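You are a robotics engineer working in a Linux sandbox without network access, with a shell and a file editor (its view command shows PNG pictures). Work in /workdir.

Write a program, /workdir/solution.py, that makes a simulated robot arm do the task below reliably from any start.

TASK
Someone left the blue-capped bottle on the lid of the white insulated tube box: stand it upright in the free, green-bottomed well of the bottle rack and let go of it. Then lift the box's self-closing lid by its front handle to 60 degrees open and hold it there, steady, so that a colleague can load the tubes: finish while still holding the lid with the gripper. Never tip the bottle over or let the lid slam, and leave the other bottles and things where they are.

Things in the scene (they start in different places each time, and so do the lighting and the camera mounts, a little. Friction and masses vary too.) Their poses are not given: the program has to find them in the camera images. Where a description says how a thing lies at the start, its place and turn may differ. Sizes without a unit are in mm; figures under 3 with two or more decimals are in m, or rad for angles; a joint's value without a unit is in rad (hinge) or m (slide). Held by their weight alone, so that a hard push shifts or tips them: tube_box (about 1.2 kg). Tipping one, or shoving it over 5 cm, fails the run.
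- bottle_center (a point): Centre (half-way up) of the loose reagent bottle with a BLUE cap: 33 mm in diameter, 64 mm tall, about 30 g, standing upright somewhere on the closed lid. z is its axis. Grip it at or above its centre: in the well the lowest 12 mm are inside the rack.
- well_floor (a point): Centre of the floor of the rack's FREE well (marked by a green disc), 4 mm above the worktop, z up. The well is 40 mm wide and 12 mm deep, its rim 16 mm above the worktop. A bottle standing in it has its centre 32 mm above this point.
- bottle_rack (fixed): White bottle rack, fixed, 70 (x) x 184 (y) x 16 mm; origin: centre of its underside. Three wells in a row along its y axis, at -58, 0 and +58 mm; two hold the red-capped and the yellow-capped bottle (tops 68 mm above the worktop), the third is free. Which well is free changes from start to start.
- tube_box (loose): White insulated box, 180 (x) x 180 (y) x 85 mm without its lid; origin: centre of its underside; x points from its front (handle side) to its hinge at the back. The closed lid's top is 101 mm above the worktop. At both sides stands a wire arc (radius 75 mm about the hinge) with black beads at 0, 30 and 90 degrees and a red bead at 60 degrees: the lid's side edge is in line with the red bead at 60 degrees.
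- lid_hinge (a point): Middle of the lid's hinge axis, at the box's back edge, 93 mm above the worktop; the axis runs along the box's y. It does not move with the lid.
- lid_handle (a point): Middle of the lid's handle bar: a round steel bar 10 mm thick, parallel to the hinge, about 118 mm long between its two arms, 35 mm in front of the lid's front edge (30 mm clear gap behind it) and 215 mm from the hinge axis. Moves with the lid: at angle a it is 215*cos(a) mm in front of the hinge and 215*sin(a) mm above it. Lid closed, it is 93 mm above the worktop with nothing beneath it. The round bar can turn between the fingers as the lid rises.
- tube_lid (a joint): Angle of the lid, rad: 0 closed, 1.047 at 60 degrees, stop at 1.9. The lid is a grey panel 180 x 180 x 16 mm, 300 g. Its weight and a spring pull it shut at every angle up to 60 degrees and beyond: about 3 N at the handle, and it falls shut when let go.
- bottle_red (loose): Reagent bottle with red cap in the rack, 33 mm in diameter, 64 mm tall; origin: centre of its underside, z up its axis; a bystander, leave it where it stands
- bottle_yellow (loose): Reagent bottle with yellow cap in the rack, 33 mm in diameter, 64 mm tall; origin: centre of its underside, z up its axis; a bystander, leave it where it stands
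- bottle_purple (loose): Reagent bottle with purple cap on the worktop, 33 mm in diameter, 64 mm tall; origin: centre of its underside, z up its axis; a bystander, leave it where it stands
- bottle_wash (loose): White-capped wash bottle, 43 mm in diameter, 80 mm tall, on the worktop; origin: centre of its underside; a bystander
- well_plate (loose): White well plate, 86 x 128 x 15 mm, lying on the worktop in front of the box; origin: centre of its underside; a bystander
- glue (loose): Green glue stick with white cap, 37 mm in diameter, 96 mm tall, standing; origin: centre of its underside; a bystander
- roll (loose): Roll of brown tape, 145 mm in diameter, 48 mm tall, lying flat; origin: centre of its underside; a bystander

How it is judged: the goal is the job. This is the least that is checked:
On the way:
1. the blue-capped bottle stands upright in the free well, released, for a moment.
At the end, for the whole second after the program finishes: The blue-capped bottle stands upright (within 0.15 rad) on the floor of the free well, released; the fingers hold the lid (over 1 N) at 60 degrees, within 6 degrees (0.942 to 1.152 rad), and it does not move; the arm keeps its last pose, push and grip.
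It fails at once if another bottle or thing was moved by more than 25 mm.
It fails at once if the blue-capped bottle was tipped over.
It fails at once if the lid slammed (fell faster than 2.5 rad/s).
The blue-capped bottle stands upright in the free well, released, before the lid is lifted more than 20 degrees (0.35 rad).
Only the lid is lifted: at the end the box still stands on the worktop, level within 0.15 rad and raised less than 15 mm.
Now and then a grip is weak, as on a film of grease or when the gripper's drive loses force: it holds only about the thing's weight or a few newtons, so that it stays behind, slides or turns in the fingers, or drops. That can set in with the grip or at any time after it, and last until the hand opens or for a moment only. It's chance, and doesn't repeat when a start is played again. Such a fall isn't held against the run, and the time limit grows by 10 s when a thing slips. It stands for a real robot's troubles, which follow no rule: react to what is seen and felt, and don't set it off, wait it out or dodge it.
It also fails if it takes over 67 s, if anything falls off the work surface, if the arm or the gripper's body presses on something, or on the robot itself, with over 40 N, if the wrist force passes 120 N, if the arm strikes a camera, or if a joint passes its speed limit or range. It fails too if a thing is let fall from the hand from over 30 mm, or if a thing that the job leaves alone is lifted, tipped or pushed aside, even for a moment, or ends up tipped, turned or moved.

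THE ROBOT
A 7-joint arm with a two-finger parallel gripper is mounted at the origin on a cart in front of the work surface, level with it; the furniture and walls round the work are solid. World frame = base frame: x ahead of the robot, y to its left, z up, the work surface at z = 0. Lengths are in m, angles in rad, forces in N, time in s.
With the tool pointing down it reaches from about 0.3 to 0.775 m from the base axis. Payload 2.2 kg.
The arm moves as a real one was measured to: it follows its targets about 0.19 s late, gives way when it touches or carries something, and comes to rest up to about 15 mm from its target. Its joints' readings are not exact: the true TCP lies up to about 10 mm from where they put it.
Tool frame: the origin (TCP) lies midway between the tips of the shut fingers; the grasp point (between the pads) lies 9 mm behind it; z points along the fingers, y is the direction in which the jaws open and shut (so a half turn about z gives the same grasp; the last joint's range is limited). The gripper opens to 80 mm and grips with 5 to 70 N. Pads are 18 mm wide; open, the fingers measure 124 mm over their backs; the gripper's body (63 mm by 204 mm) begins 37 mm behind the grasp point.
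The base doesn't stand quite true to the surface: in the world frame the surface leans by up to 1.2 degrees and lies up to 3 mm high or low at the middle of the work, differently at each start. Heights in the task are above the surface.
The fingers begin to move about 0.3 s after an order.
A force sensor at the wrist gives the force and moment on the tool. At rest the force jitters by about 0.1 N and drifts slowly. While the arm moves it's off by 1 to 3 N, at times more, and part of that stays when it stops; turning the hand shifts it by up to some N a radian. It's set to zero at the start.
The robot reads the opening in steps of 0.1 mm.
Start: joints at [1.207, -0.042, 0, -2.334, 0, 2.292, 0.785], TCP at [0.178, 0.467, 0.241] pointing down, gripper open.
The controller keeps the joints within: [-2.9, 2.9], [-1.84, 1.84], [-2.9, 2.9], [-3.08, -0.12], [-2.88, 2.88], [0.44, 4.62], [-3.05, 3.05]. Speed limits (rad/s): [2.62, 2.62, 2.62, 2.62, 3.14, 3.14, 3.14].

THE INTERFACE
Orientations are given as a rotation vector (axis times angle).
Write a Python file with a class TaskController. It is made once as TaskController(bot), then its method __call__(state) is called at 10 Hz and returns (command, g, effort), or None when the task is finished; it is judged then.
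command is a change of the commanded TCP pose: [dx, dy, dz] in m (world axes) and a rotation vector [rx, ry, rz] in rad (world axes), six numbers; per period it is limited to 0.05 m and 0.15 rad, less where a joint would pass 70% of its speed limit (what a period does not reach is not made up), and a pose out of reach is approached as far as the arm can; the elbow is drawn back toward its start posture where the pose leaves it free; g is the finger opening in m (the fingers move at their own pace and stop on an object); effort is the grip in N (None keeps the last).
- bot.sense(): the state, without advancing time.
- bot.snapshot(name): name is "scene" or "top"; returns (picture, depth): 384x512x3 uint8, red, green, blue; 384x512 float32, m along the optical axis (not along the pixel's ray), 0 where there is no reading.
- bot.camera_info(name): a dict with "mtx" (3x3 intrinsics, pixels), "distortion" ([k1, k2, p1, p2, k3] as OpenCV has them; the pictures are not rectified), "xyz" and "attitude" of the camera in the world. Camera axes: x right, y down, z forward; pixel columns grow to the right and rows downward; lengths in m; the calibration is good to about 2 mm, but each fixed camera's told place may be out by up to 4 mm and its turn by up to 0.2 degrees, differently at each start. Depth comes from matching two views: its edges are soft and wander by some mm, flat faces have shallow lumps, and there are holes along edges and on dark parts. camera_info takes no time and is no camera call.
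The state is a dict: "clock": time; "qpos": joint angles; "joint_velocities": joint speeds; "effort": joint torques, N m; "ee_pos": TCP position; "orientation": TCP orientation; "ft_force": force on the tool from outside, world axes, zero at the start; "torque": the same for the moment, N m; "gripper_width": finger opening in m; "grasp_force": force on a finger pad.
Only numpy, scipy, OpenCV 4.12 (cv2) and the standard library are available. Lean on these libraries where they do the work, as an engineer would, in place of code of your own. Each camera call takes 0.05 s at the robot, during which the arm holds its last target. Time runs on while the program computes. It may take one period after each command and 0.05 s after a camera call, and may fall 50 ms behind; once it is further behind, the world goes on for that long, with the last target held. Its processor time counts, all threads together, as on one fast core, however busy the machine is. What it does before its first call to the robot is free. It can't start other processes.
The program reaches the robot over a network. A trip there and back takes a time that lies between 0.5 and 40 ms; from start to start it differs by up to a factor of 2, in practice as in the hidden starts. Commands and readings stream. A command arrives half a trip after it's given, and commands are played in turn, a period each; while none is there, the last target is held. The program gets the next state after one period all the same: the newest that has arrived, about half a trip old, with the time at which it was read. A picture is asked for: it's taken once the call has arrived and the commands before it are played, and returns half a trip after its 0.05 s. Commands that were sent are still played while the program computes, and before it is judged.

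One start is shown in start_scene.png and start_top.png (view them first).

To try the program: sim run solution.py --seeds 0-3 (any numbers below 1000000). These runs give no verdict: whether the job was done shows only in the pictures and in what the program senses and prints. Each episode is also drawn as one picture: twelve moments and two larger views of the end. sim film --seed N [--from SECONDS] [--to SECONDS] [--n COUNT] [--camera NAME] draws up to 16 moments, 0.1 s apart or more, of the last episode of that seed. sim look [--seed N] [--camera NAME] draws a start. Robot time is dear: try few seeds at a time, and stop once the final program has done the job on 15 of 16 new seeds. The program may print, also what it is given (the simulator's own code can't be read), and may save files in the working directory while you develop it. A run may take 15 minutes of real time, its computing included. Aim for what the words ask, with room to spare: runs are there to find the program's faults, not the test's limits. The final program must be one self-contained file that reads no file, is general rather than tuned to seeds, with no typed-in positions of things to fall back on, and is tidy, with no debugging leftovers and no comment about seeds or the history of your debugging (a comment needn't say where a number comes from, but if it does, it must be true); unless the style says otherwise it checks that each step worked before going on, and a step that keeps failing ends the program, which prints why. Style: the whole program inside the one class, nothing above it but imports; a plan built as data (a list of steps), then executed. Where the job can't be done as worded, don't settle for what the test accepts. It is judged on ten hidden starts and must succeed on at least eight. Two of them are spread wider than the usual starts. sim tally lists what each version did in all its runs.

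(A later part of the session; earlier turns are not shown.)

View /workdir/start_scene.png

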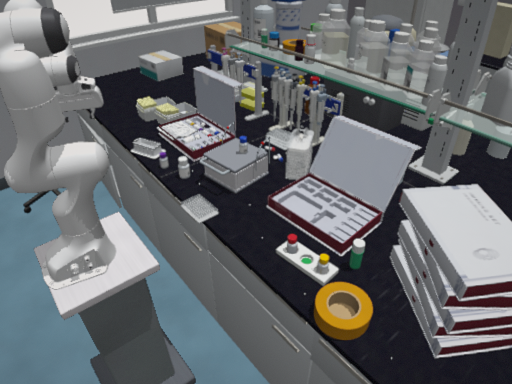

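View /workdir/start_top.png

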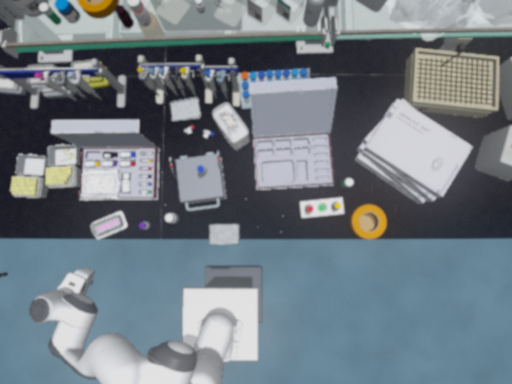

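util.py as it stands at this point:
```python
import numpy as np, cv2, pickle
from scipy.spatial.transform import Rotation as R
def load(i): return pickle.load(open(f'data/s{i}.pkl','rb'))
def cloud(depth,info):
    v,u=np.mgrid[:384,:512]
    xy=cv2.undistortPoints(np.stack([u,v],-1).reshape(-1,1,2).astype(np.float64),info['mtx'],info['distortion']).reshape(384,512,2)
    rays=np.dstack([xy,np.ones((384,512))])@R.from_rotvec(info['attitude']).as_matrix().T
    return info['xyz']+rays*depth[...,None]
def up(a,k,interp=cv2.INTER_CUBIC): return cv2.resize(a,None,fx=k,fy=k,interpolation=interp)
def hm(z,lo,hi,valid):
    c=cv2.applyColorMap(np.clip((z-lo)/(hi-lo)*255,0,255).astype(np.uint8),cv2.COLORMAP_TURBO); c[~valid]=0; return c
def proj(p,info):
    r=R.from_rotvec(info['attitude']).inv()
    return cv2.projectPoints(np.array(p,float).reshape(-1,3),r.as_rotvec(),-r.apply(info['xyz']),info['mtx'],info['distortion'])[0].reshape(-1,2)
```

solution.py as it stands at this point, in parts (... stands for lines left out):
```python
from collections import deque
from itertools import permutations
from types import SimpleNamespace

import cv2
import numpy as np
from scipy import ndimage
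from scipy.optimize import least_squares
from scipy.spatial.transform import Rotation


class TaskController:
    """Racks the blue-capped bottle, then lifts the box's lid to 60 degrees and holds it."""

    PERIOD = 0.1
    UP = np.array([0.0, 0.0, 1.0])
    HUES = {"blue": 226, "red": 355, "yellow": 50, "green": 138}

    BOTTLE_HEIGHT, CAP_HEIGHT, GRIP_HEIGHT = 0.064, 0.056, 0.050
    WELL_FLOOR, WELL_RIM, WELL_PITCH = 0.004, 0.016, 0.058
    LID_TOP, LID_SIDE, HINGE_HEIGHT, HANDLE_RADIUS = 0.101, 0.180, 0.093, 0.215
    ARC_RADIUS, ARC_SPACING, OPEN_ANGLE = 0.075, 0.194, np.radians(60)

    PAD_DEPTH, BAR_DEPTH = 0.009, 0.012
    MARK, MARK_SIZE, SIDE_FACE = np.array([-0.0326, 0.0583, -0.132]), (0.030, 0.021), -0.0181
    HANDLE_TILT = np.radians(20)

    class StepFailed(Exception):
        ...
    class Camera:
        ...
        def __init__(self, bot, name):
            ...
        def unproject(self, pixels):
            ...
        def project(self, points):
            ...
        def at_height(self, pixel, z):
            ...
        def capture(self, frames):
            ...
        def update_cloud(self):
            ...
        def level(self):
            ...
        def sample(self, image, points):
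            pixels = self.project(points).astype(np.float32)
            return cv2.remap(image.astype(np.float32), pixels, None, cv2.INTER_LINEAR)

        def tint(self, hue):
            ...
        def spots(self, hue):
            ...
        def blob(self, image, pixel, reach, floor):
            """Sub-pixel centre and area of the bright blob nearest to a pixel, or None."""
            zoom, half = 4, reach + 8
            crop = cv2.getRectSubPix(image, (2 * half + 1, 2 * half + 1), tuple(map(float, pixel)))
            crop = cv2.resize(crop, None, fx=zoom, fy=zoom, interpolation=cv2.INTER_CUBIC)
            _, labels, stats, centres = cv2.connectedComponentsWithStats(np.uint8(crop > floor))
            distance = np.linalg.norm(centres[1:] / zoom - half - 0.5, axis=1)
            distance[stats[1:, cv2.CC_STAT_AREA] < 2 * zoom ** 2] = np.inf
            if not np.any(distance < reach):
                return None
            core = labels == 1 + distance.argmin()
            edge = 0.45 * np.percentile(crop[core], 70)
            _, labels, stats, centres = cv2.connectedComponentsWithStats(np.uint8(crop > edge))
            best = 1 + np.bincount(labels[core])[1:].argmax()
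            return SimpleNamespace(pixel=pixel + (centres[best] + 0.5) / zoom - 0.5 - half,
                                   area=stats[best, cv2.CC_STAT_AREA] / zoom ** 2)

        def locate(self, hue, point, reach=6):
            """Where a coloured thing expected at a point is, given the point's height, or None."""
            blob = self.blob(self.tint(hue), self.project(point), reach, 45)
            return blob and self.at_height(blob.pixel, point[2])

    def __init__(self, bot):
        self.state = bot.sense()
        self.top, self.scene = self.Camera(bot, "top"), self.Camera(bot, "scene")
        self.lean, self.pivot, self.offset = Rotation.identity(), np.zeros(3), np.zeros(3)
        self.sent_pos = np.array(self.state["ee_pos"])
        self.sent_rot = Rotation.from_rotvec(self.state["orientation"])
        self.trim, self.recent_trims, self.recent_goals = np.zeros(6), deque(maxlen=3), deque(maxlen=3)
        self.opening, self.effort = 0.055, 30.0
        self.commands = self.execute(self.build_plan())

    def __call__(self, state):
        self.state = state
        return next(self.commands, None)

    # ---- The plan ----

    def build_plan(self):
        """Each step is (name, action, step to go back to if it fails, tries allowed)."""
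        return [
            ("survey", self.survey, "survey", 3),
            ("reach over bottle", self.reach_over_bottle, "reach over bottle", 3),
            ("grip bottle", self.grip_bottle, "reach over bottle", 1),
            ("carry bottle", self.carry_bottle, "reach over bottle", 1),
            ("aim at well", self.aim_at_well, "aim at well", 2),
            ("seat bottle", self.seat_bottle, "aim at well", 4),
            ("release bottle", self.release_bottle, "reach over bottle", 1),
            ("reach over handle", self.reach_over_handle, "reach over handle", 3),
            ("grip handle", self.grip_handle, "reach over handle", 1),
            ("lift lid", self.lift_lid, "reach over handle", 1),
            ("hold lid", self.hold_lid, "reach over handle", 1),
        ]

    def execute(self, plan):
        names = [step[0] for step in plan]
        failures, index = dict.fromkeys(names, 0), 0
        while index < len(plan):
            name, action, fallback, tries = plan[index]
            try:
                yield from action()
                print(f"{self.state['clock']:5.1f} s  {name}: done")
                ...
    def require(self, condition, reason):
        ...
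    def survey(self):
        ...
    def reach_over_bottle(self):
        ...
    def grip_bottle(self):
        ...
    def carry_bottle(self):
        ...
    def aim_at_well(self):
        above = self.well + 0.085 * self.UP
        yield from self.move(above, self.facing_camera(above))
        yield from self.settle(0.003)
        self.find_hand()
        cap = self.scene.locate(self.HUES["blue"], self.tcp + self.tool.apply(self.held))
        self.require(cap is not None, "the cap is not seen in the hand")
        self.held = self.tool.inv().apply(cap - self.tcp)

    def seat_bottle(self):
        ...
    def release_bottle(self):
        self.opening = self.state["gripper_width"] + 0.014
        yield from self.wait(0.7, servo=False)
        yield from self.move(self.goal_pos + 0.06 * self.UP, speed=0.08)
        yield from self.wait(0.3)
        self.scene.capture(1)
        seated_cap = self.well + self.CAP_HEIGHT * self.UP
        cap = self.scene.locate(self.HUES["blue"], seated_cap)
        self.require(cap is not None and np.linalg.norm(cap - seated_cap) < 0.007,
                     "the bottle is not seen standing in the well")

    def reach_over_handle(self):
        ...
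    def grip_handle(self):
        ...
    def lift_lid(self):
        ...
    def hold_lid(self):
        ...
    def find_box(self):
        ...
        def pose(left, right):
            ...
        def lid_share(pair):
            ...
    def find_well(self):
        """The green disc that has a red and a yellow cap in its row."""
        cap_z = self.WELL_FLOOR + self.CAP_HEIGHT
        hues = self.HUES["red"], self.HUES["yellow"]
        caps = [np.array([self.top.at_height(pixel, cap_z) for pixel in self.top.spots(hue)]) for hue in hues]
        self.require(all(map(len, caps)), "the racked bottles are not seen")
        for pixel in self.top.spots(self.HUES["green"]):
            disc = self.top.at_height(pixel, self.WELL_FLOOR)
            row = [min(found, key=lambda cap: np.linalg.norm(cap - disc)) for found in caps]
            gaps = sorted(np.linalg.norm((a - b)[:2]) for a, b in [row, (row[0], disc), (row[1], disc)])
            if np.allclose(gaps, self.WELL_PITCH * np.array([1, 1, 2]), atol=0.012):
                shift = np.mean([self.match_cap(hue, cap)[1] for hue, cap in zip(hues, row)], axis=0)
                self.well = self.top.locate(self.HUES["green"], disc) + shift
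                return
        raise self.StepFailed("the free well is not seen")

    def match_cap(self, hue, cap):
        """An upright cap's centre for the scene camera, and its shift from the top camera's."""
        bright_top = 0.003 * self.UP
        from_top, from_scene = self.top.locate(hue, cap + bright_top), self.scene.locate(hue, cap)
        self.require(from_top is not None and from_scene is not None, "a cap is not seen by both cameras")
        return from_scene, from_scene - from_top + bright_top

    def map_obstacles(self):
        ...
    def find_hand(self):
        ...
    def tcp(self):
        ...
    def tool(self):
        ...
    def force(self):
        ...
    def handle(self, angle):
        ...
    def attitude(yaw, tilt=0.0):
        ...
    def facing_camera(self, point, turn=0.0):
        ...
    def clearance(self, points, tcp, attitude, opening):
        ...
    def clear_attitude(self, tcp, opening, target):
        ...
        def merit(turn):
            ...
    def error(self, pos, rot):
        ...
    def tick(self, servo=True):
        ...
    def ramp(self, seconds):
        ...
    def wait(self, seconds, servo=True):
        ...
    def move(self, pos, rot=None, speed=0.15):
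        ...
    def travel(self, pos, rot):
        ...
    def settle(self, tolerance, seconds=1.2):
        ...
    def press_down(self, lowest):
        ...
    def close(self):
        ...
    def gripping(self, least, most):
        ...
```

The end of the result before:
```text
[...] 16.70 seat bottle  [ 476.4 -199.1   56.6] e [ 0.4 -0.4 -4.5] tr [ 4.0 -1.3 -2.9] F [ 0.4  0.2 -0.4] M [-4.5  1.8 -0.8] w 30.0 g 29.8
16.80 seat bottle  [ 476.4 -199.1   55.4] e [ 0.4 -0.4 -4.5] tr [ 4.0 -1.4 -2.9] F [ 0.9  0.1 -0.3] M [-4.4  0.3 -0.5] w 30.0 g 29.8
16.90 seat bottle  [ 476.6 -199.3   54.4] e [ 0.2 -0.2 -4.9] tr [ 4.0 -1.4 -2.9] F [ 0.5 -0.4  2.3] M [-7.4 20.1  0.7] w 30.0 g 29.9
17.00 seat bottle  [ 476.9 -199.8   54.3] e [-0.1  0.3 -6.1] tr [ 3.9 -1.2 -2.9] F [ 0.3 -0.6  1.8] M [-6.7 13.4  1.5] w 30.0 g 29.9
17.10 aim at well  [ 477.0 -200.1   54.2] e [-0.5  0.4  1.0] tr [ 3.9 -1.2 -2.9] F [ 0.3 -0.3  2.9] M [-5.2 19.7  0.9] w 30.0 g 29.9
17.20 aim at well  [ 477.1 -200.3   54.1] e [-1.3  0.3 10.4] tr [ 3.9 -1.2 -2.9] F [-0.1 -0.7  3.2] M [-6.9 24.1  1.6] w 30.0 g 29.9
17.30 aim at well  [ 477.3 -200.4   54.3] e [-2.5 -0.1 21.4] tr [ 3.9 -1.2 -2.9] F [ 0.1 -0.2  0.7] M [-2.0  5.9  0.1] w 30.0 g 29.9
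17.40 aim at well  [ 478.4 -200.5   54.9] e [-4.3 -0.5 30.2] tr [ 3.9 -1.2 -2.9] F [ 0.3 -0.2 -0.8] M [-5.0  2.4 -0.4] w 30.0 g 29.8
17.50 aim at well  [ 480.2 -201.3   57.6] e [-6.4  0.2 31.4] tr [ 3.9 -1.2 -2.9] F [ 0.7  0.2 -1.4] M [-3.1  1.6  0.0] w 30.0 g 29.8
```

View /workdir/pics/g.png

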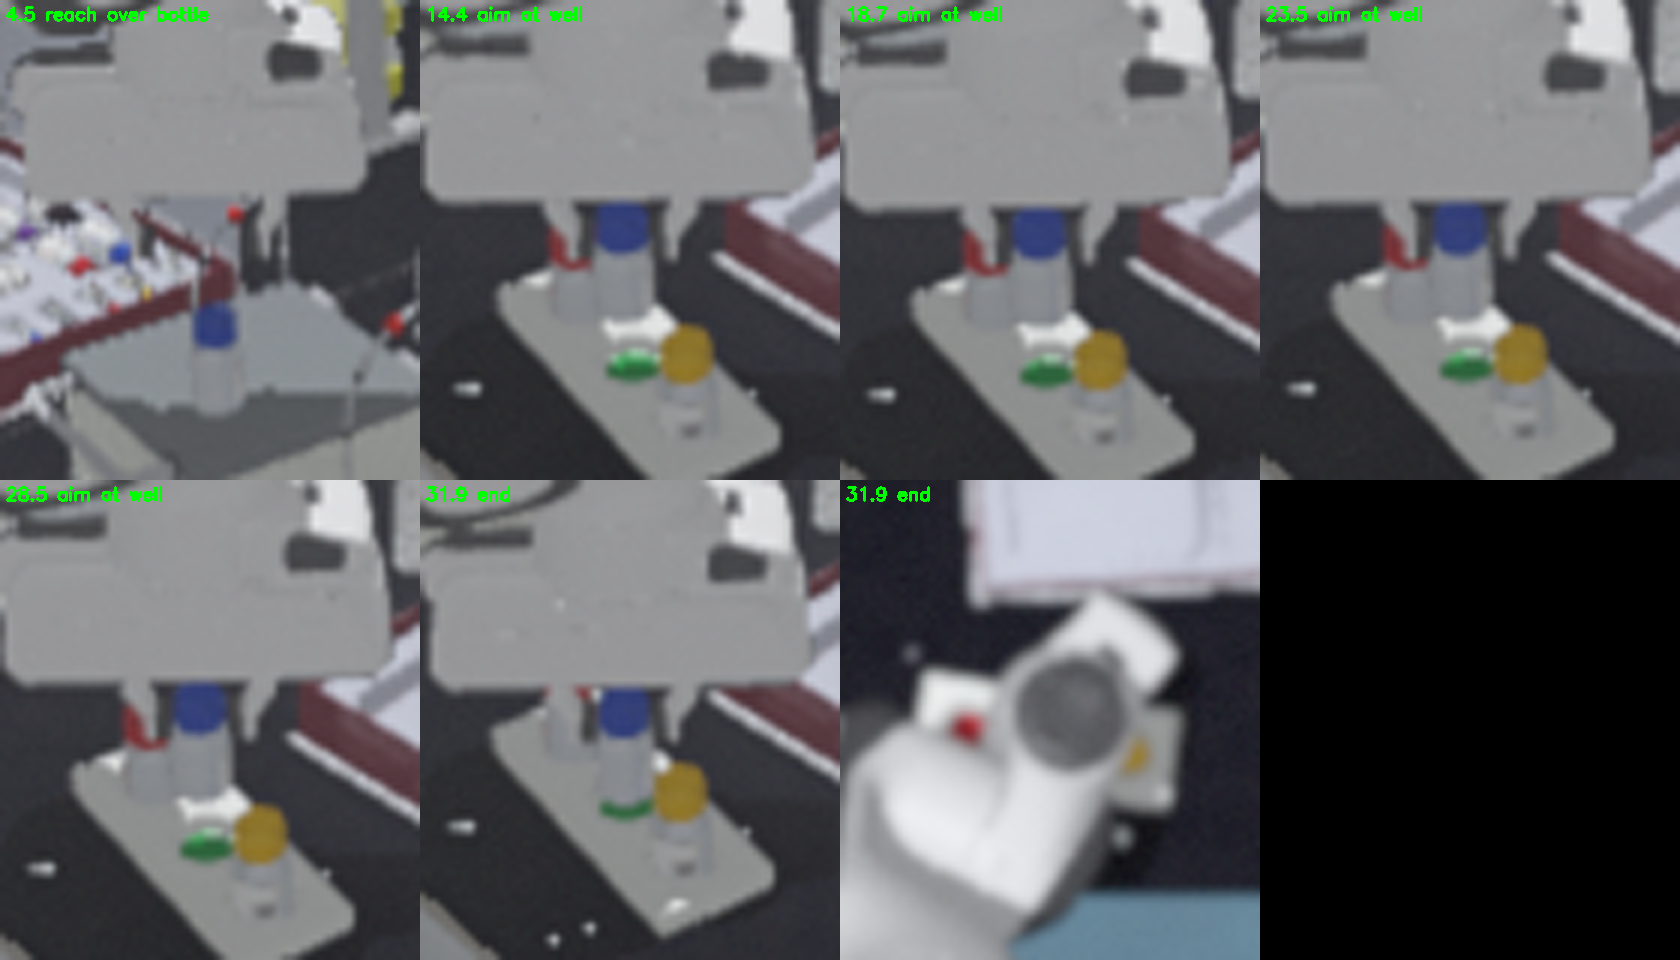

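```bash
cd /workdir; cat > off.py <<'E'
from util import *
import importlib, solution
np.set_printoptions(precision=1,suppress=True,linewidth=190)
class Bot:
    def __init__(s,infos,shots,st): s.i=infos; s.q=shots; s.st=st
    def sense(s): return s.st
    def camera_info(s,n): return s.i[n]
    def snapshot(s,n): return s.q[n].pop(0)
def from_cap(i):
    d=load(i); c=solution.TaskController(Bot({n:d[n+'_info'] for n in('top','scene')},{n:list(d[n]) for n in('top','scene')},d['state'])); list(c.survey()); return c
def from_run(k):
    d=pickle.load(open(f'data/run_{k}.pkl','rb'))
    c=solution.TaskController(Bot(d['infos'],{n:[s['img'] for s in d['shots'] if s['cam']==n] for n in('top','scene')},d['log'][0]['st'])); list(c.survey()); return c,d
def circ(p,r): a=np.linspace(0,2*np.pi,60); return p+np.c_[r*np.cos(a),r*np.sin(a),0*a]
def overlay(cam,rgb,centre,curves,h=16,k=14):
    u,v=np.round(cam.project(centre)).astype(int); im=up(rgb[v-h:v+h,u-h:u+h,::-1].astype(np.uint8),k).copy()
    for c in curves:
        for q in (cam.project(c)-[u-h,v-h]+.5)*k: cv2.circle(im,tuple(q.astype(int)),1,(255,0,255),-1)
    return im
E
cat > v6.py <<'E'
from off import *
T=[];U=[];V=[]
for i in range(4):
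    c=from_cap(i); Z=c.UP
    T.append(overlay(c.scene,c.scene.rgb,c.well,[circ(c.well+.012*Z,.02),circ(c.well,.017)]))
    U.append(overlay(c.scene,c.scene.rgb,c.cap-.02*Z,[circ(c.cap+.008*Z,.014),circ(c.cap-.008*Z,.014),circ(c.cap-.056*Z,.0165)]))
c,d=from_run(413698); s=[s for s in d['shots'] if s['step']=='end'][0]
V=[overlay(c.scene,s['img'][0],c.well+.02*Z,[circ(c.well+.012*Z,.02),circ(c.well+.012*Z,.0165),circ(c.well+.06*Z,.014)])]
for i in (1,4,5):
    c=from_cap(i);V.append(overlay(c.scene,c.scene.rgb,c.well,[circ(c.well+.012*Z,.02),circ(c.well,.017)]))
cv2.imwrite('pics/g.png',np.vstack([np.hstack(T),np.hstack(U),np.hstack(V)]))
E
python3 v6.py 2>&1 | grep -v Warn
```

View /workdir/pics/g.png

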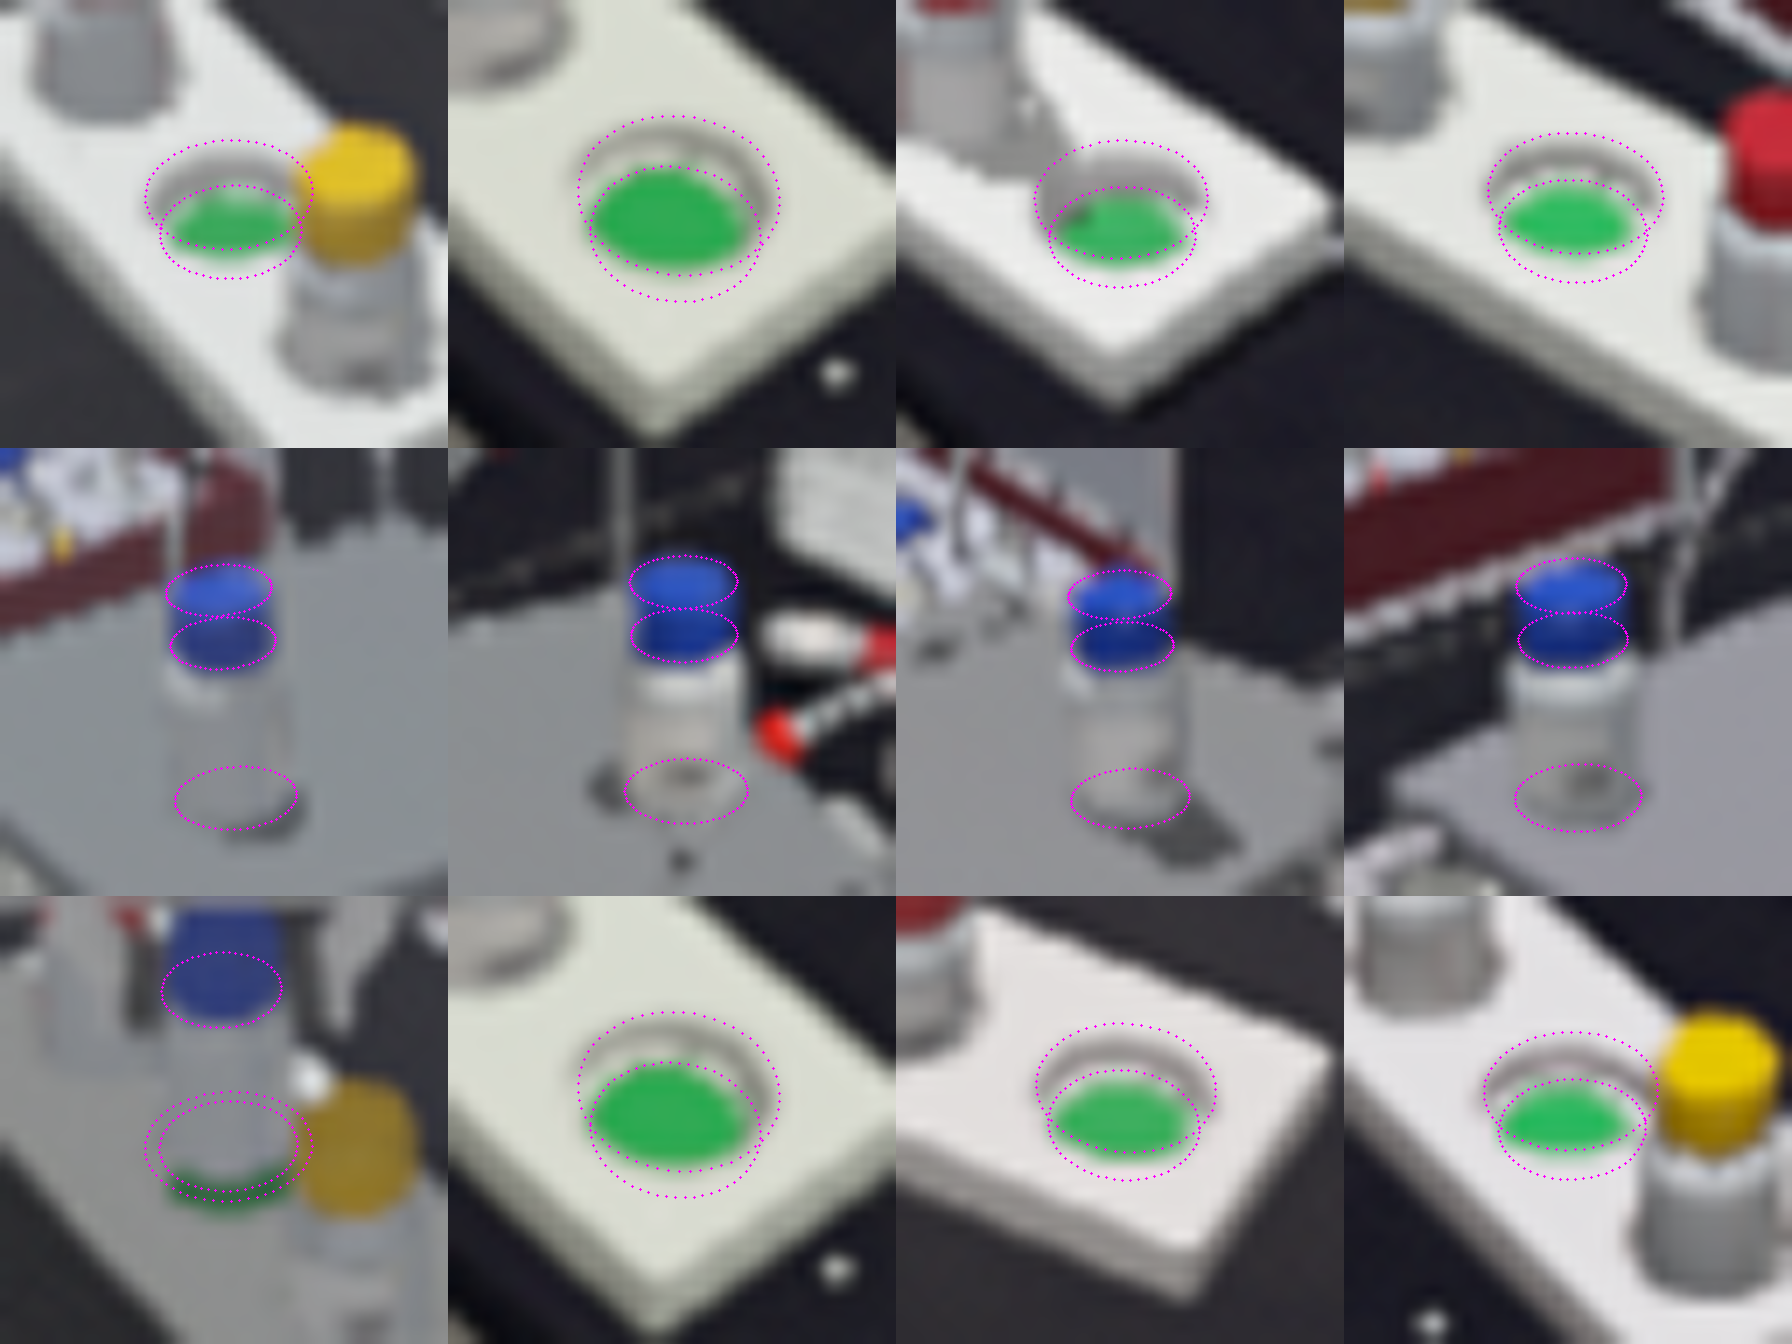

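```bash
cd /workdir; cat > v7.py <<'E'
from off import *
from scipy import ndimage
from scipy.optimize import minimize
import time
def fit(cam,image,pts,normals,centre,turn,step):
    image=cv2.GaussianBlur(image,(0,0),0.7)
    def cost(x):
        r=R.from_euler('z',x[2]*.01 if turn else 0); m=centre+[x[0]*1e-3,x[1]*1e-3,0]
        uv=cam.project(m+r.apply(np.r_[pts-step*normals,pts+step*normals]))
        v=ndimage.map_coordinates(image,uv.T[::-1],order=1); return np.mean(v[len(pts):]-v[:len(pts)])
    n=3 if turn else 2
    r=minimize(cost,np.zeros(n),method='Nelder-Mead',options=dict(initial_simplex=np.r_[np.zeros((1,n)),3*np.eye(n)],xatol=.05,fatol=.05)); return r
def cap(cam,hue,p,low=.008):
    s=(cam.pos-p)*[1,1,0]; a=np.arctan2(s[1],s[0])+np.r_[np.linspace(-np.pi/2,np.pi/2,15),[-np.pi/2,np.pi/2]*3]
    n=np.c_[np.cos(a),np.sin(a),0*a]; pts=.014*n; pts[:,2]=-low+np.r_[np.zeros(15),np.repeat([.003,.006,.009],2)]
    r=fit(cam,cam.tint(hue),pts,n,p,False,.003); return p+np.r_[r.x*1e-3,0]
T=[]
for i in range(6):
    c=from_cap(i); Z=c.UP; top=c.top; sc=c.scene
    row=[min([top.at_height(q,.063) for q in top.spots(h)],key=lambda q:np.linalg.norm(q-c.well)) for h in(355,50)]
    row=[top.locate(h,q) for h,q in zip((355,50),row)]; disc=top.locate(138,c.well)
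    pts=np.array(row+[disc])*[1,1,0]; ctr=pts.mean(0); ax=np.linalg.svd(pts-ctr)[2][0]; k=round((disc-ctr)@ax/.058); ay=np.cross(ax,Z); out={}
    for cam in (top,sc):
        P=[];N=[]
        for n,t,a,b in((ax,ay,.092,.035),(-ax,ay,.092,.035),(ay,ax,.035,.092),(-ay,ax,.035,.092)):
            z=0 if n@(cam.pos-ctr)>a and cam is sc else .016
            for s in np.arange(-b+.008,b-.007,.004): P.append(n*a+t*s+z*Z);N.append(n)
        t0=time.time(); r=fit(cam,cam.rgb.min(2),np.array(P),np.array(N),ctr,True,.004)
        w=lambda k:ctr+[r.x[0]*1e-3,r.x[1]*1e-3,.004]+R.from_euler('z',r.x[2]*.01).apply(ax)*k*.058
        out[cam.name]=[w(round((q-ctr)@ax/.058)) for q in pts]
        print(i,cam.name,r.x,round(r.fun),r.nfev,round(time.time()-t0,3))
    s=(c.well-sc.pos)*[1,1,0]; s/=np.linalg.norm(s); B=np.array([s,np.cross(Z,s)])*1e3
    print('   disc-topfit',B@(disc-out['top'][2]),' oldwell-scfit',B@(c.well-out['scene'][2]))
    for j,h in enumerate((355,50)):
        true=out['scene'][j]+(row[j]-out['top'][j])*[1,1,0]+.056*Z
        print('   jitter',B@(row[j]-out['top'][j]),'centroid err',B@(sc.locate(h,true)-true),'rim err',B@(cap(sc,h,true)-true))
    print('   blue rim-centroid',B@(cap(sc,226,c.cap)-c.cap))
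    w=out['scene'][2]; T.append(overlay(c.scene,c.scene.rgb,w,[circ(w+.012*Z,.02),circ(w,.0155)]))
cv2.imwrite('pics/g.png',np.vstack([np.hstack(T[:3]),np.hstack(T[3:])]))
E
python3 v7.py 2>&1 | grep -v Warn
```

View /workdir/pics/g.png

```text
0 top [ 1.2  0.  -0.5] -80 60 0.06
0 scene [ 1.8  2.8 -0.5] -75 61 0.063
   disc-topfit [0.5 0.3]  oldwell-scfit [2.  1.4]
   jitter [-1.8  1.3] centroid err [2.4 1.7] rim err [18.2  1.9]
   jitter [-0.9  1.2] centroid err [0.8 0.3] rim err [2.8 1. ]
   blue rim-centroid [6.7 0.1]
1 top [ 1.1 -0.7 -0.3] -75 82 0.069
1 scene [ 7.  -3.8 -0.2] -88 64 0.057
   disc-topfit [-1.4  0.4]  oldwell-scfit [-1.9 -1.6]
   jitter [-0.5  0.4] centroid err [-0.6 -2.4] rim err [ 2.8 -2.5]
   jitter [0.6 3.1] centroid err [-0.5 -1.3] rim err [ 1.6 -1. ]
   blue rim-centroid [2.5 0.3]
2 top [-0.4 -0.2 -0.7] -79 50 0.048
2 scene [-5.7  1.6 -0.1] -81 64 0.071
   disc-topfit [0.7 0.2]  oldwell-scfit [1.8 0.7]
   jitter [ 0.3 -1.5] centroid err [ 1.6 -0.7] rim err [ 3.  -0.9]
   jitter [0.2 0.7] centroid err [1.5 0.8] rim err [3.9 0.9]
   blue rim-centroid [7.9 0.3]
3 top [ 0.5 -0.8 -0. ] -82 52 0.053
3 scene [-2.8  0.3  0.5] -80 51 0.052
   disc-topfit [-0.4 -0.7]  oldwell-scfit [-0.8 -2. ]
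   jitter [1.1 2.6] centroid err [-0.5 -1.4] rim err [ 3.9 -2.8]
   jitter [-0.1  0.9] centroid err [-0.  -1.4] rim err [ 3.2 -1.3]
   blue rim-centroid [5.3 1.2]
4 top [ 0.   0.6 -0.8] -80 47 0.048
4 scene [4.8 6.1 1.1] -78 58 0.059
   disc-topfit [ 0.1 -0.5]  oldwell-scfit [-0.2 -2.3]
   jitter [-0.6 -0.5] centroid err [ 0.8 -3.3] rim err [13.6 -2.7]
   jitter [-0.7 -0.2] centroid err [ 1.6 -2. ] rim err [14.1 -0.3]
   blue rim-centroid [14.7  2.3]
5 top [-0.7 -0.9 -0.2] -79 55 0.056
5 scene [ 1.1 -3.7  0.1] -84 56 0.058
   disc-topfit [-0.4 -0.7]  oldwell-scfit [ 0.2 -0.2]
   jitter [1.8 0.5] centroid err [1.2 0.9] rim err [4.6 0.9]
   jitter [2.1 0.4] centroid err [-0.1 -0.4] rim err [11.7 -1.7]
   blue rim-centroid [12.5  0.9]
```

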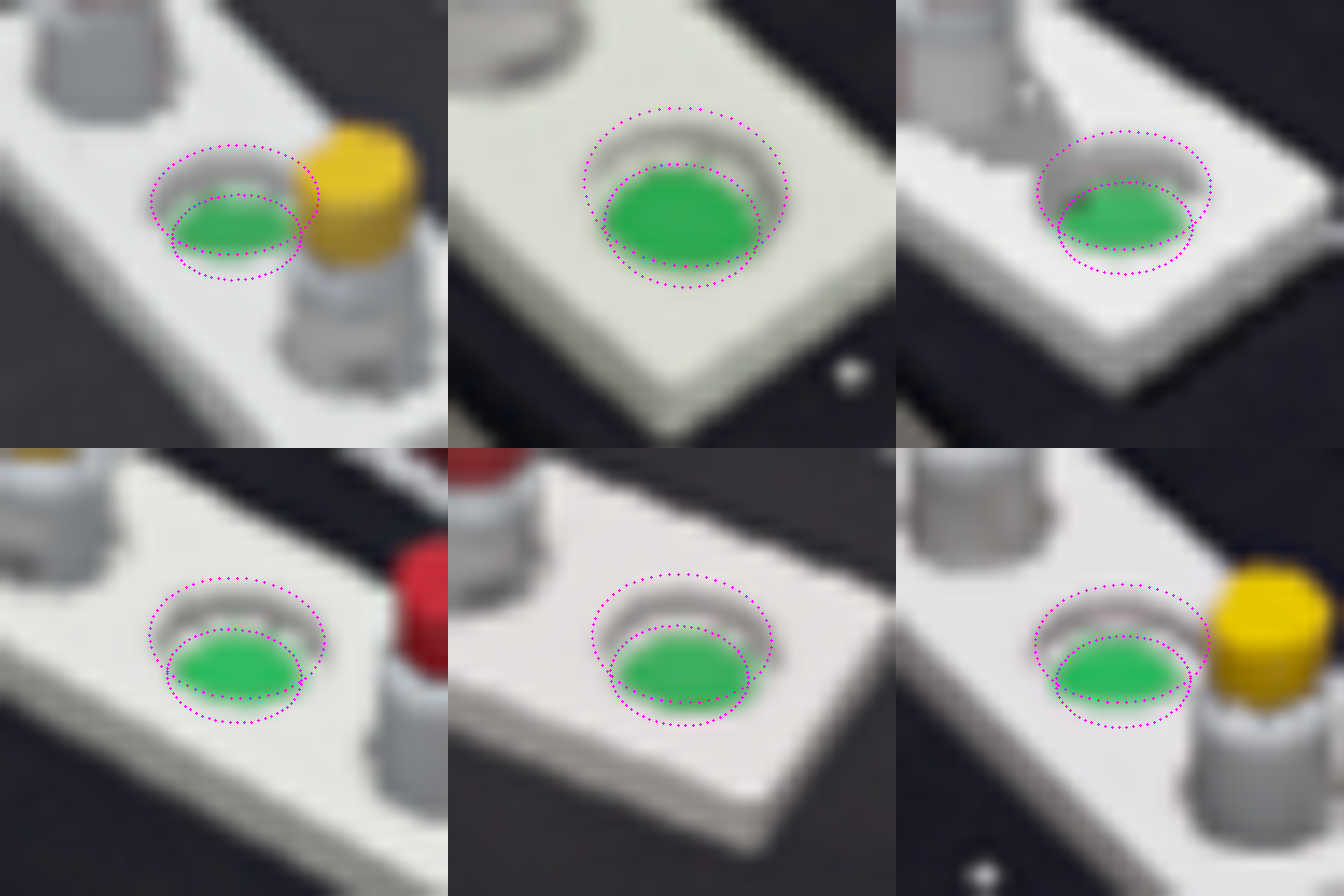

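```bash
cd /workdir; cat > v8.py <<'E'
from off import *
from scipy import ndimage
from scipy.optimize import minimize, least_squares
def lens(sc,w,rd=.0155):
    # render the visible part of the green disc and fit its place and radius
    u,v=np.round(sc.project(w)).astype(int); k=4; V,U=np.mgrid[v-9:v+9:1/k,u-10:u+10:1/k]-.5+.5/k
    ray=sc.rot.apply(sc.unproject(np.c_[U.ravel(),V.ravel()])); at=lambda z:(sc.pos+ray*(z-sc.pos[2])/ray[:,2:])[:,:2]
    A,B=at(.0045),at(.016); obs=(sc.rgb[...,1]-sc.rgb[...,0]*.5-sc.rgb[...,2]*.5)[v-9:v+9,u-10:u+10]; ok=~ndimage.binary_dilation((sc.tint(50)+sc.tint(355))[v-9:v+9,u-10:u+10]>40,iterations=1)
    def res(x):
        c=w[:2]+x[:2]*1e-3; m=np.clip((rd-np.linalg.norm(A-c,axis=1))/.001+.5,0,1)*np.clip((.02-np.linalg.norm(B-c,axis=1))/.001+.5,0,1)
        m=cv2.resize(cv2.GaussianBlur(m.reshape(U.shape),(0,0),.55*k),(20,18),interpolation=cv2.INTER_AREA); return (m*x[2]+x[3]-obs)[ok]
    r=least_squares(res,[0,0,100,0],diff_step=None,x_scale=[1,1,10,10]); return w+np.r_[r.x[:2]*1e-3,0],np.std(r.fun)
def edges(cam,img,P,N,reach=.012):
    s=np.arange(-reach,reach+1e-6,.0005); pr=ndimage.map_coordinates(img,np.moveaxis(cam.project(P[:,None]+s[:,None]*N[:,None]),-1,0)[::-1],order=3)
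    return s,pr
T=[]
for i in range(6):
    c=from_cap(i); Z=c.UP; top=c.top; sc=c.scene
    row=[min([top.at_height(q,.063) for q in top.spots(h)],key=lambda q:np.linalg.norm(q-c.well)) for h in(355,50)]
    row=[top.locate(h,q) for h,q in zip((355,50),row)]; disc=top.locate(138,c.well)
    pts=np.array(row+[disc])*[1,1,0]; ctr=pts.mean(0); ax=np.linalg.svd(pts-ctr)[2][0]; ax*=np.sign(ax[1]); k=round((disc-ctr)@ax/.058); ay=np.cross(ax,Z)
    s=(c.well-sc.pos)*[1,1,0]; s/=np.linalg.norm(s); B=np.array([s,np.cross(Z,s)])*1e3
    w,sd=lens(sc,c.well); print(i,'old-lens',B@(c.well-w),round(sd,1),[round(lens(sc,c.well,r)[1],1) for r in(.014,.015,.016,.017)])
    ctr=w*[1,1,0]-k*.058*ax; o=[]
    for n,t,a,b in((ax,ay,.092,.035),(ay,ax,.035,.092),(-ax,ay,.092,.035),(-ay,ax,.035,.092)):
        P=np.array([ctr+n*a+t*q+.016*Z for q in np.arange(-b+.008,b-.007,.002)]); ss,pr=edges(sc,sc.rgb.mean(2),P,np.tile(n,(len(P),1)),.03)
        g=-np.gradient(np.median(pr,0)); m=abs(ss)<.006; o.append(ss[m][g[m].argmax()]*1e3)
        if i<2: print(np.median(pr,0)[::4].round())
    print('   edge offsets',np.array(o))
E
python3 v8.py 2>&1 | grep -v Warn
```

```text
0 old-lens [2.8 0.4] 2.2 [np.float64(3.0), np.float64(2.3), np.float64(2.3), np.float64(2.9)]
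[139. 139. 139. 139. 140. 141. 143. 146. 149. 152. 157. 163. 170. 176. 178. 167. 141. 107.  78.  71.  62.  56.  55.  56.  56.  55.  55.  55.  55.  56.  56.]
[142. 142. 144. 144. 142. 141. 149. 166. 191. 208. 220. 225. 225. 220. 200. 159. 115.  73.  54.  54.  55.  56.  57.  56.  56.  57.  57.  56.  57.  57.  57.]
[149. 144. 146. 157. 174. 189. 201. 210. 218. 223. 224. 225. 226. 224. 215. 198. 176. 157. 147. 146. 144. 132. 110.  84.  65.  54.  52.  53.  54.  54.  54.]
[144. 147. 153. 156. 167. 185. 203. 215. 220. 223. 224. 225. 225. 225. 217. 196. 171. 152. 139. 117.  89.  66.  56.  54.  55.  55.  55.  55.  55.  55.  55.]
   edge offsets [2.5 1.5 1.  1. ]
1 old-lens [-0.6 -1.8] 3.5 [np.float64(3.6), np.float64(2.6), np.float64(4.7), np.float64(7.4)]
[169. 174. 180. 187. 173. 155. 138. 134. 141. 151. 152. 163. 184. 205. 197. 160. 113.  62.  33.  28.  30.  31.  31.  32.  32.  33.  33.  32.  32.  33.  32.]
[166. 164. 165. 162. 158. 162. 179. 189. 198. 209. 214. 215. 216. 214. 200. 165. 107.  57.  31.  29.  31.  32.  33.  33.  33.  33.  33.  33.  33.  33.  33.]
[146. 151. 144. 145. 144. 159. 181. 200. 211. 214. 214. 214. 215. 214. 207. 188. 167. 157. 145. 113.  68.  37.  31.  32.  33.  33.  32.  33.  32.  32.  32.]
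[154. 155. 154. 156. 158. 170. 192. 207. 212. 214. 215. 215. 215. 215. 208. 185. 154. 137. 130. 111.  74.  41.  30.  31.  32.  32.  32.  29.  24.  19.  16.]
   edge offsets [2.  1.  0.  0.5]
2 old-lens [2.7 0. ] 3.1 [np.float64(2.5), np.float64(2.6), np.float64(3.8), np.float64(5.3)]
   edge offsets [2.5 1.5 1.  0.5]
3 old-lens [ 0.9 -1. ] 3.2 [np.float64(2.5), np.float64(2.5), np.float64(4.0), np.float64(5.7)]
   edge offsets [2.  1.5 0.  0. ]
4 old-lens [ 2.3 -0.3] 2.7 [np.float64(3.6), np.float64(2.5), np.float64(3.3), np.float64(4.9)]
   edge offsets [3.  1.  1.5 1. ]
5 old-lens [ 1.5 -1.9] 3.7 [np.float64(2.6), np.float64(2.9), np.float64(4.6), np.float64(6.6)]
   edge offsets [2.5 2.5 0.  0. ]
```

```bash
cd /workdir; python3 - <<'E'
s=open('solution.py').read()
s=s.replace('''            return blob and self.at_height(blob.pixel, point[2])
''','''            return blob and self.at_height(blob.pixel, point[2])

        def locate_cap(self, hue, centre):
            """An upright cap's centre from its lower rim seen at a slant, given its height, or None."""
            radius, half_height, step = 0.014, 0.008, 0.0005
            away = (centre - self.pos) * [1, 1, 0]
            away /= np.linalg.norm(away)
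            axes = np.array([away, [-away[1], away[0], 0]])
            grid = np.moveaxis(np.mgrid[-0.045:0.045:step, -0.032:0.032:step], 0, -1)
            patch = self.sample(self.tint(hue), centre - [0, 0, half_height] + grid @ axes)
            labels, count = ndimage.label(patch > 50)
            votes = np.bincount(labels[np.linalg.norm(grid, axis=2) < 0.02], minlength=2)[1:]
            if votes.max() * step ** 2 < radius ** 2:
                return None
            cap = labels == 1 + votes.argmax()
            side = cap & (grid[..., 0] < grid[cap][:, 0].min() + 1.3 * radius)
            cap = ndimage.binary_dilation(cap, iterations=4) & (patch > 0.5 * np.percentile(patch[side], 60))
            across = grid[cap & (grid[..., 0] < grid[side][:, 0].max())][:, 1].mean()
            columns = np.flatnonzero((abs(grid[0, :, 1] - across) < 0.6 * radius) & cap.any(axis=0))
            rim = grid[cap.argmax(axis=0)[columns], columns]
            along = np.mean(rim[:, 0] + np.sqrt(radius ** 2 - (rim[:, 1] - across) ** 2))
            return centre + np.array([along, across]) @ axes

        def fit_rectangle(self, centre, yaw, size):
            """Refines the place and turn of a bright level rectangle from its edges."""
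            light = (self.rgb.mean(axis=2) / 255) ** 2
            run = np.linspace(-0.8, 0.8, 25)[:, None]
            normals = np.repeat([[1, 0, 0], [0, 1, 0], [-1, 0, 0], [0, -1, 0]], len(run), axis=0)
            outline = (normals + np.tile(run, (4, 1)) * normals[:, [1, 0, 2]]) * [size[0] / 2, size[1] / 2, 0]
            probes = np.array([outline - 0.002 * normals, outline + 0.002 * normals])

            def pose(change):
                return centre + [change[0], change[1], 0], yaw + change[2] / size[1]

            def contrast(change):
                middle, turn = pose(change)
                inside, outside = self.sample(light, middle + probes @ Rotation.from_euler("z", turn).as_matrix().T)
                return np.mean(outside - inside)

            start = {"initial_simplex": 0.002 * np.eye(4, 3, -1), "xatol": 1e-4, "fatol": 1e-3}
            return pose(minimize(contrast, np.zeros(3), method="Nelder-Mead", options=start).x)
''')
s=s.replace("cv2.INTER_LINEAR","cv2.INTER_CUBIC").replace("import least_squares","import least_squares, minimize")
s=s.replace('''                shift = np.mean([self.match_cap(hue, cap)[1] for hue, cap in zip(hues, row)], axis=0)
                self.well = self.top.locate(self.HUES["green"], disc) + shift
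                return
''','''                matches = [self.match_cap(hue, cap) for hue, cap in zip(hues, row)]
                disc = self.top.locate(self.HUES["green"], disc) + np.mean([shift for _, shift in matches], axis=0)
                wells = np.array([disc, *(cap for cap, _ in matches)])[:, :2]
                middle = wells.mean(axis=0)
                along = np.linalg.svd(wells - middle)[2][0]
                slot = round((wells[0] - middle) @ along / self.WELL_PITCH) * self.WELL_PITCH
                centre, yaw = self.scene.fit_rectangle(np.r_[middle, self.WELL_RIM],
                                                       np.arctan2(-along[0], along[1]), self.RACK_SIZE)
                self.well = np.r_[centre[:2] + slot * np.array([-np.sin(yaw), np.cos(yaw)]), self.WELL_FLOOR]
                self.dbg = disc
                return
''')
s=s.replace("self.scene.locate(hue, cap)","self.scene.locate_cap(hue, cap)").replace('self.scene.locate(self.HUES["blue"]','self.scene.locate_cap(self.HUES["blue"]')
s=s.replace("    LID_TOP, LID_SIDE,","    RACK_SIZE = (0.070, 0.184)\n    LID_TOP, LID_SIDE,")
open('solution.py','w').write(s)
E
cat > v9.py <<'E'
exec(open('v8.py').read().split('T=[]')[0])
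import time
for i in range(6):
    t=time.process_time(); c=from_cap(i); t=time.process_time()-t; Z=c.UP; top=c.top; sc=c.scene
    s=(c.well-sc.pos)*[1,1,0]; s/=np.linalg.norm(s); B=np.array([s,np.cross(Z,s)])*1e3
    w,sd=lens(sc,c.well,.015); print(i,'new-lens',B@(c.well-w),'caps-lens',B@(c.dbg-w),'blue rim-centroid',B@(c.cap-sc.locate(226,c.cap)),round(t,2))
E
python3 v9.py 2>&1 | grep -v Warn
```

```text
Traceback (most recent call last):
  File "/workdir/v9.py", line 4, in <module>
    t=time.process_time(); c=from_cap(i); t=time.process_time()-t; Z=c.UP; top=c.top; sc=c.scene
                             ~~~~~~~~^^^
  File "/workdir/off.py", line 10, in from_cap
    d=load(i); c=solution.TaskController(Bot({n:d[n+'_info'] for n in('top','scene')},{n:list(d[n]) for n in('top','scene')},d['state'])); list(c.survey()); return c
                                                                                                                                           ~~~~^^^^^^^^^^^^
  File "/workdir/solution.py", line 221, in survey
    self.find_box()
    ~~~~~~~~~~~~~^^
  File "/workdir/solution.py", line 339, in find_box
    self.require(best and lid_share(best) > 0.7, "the box is not seen")
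    ~~~~~~~~~~~~^^^^^^^^^^^^^^^^^^^^^^^^^^^^^^^^^^^^^^^^^^^^^^^^^^^^^^^
  File "/workdir/solution.py", line 210, in require
    raise self.StepFailed(reason)
solution.TaskController.StepFailed: the box is not seen
```

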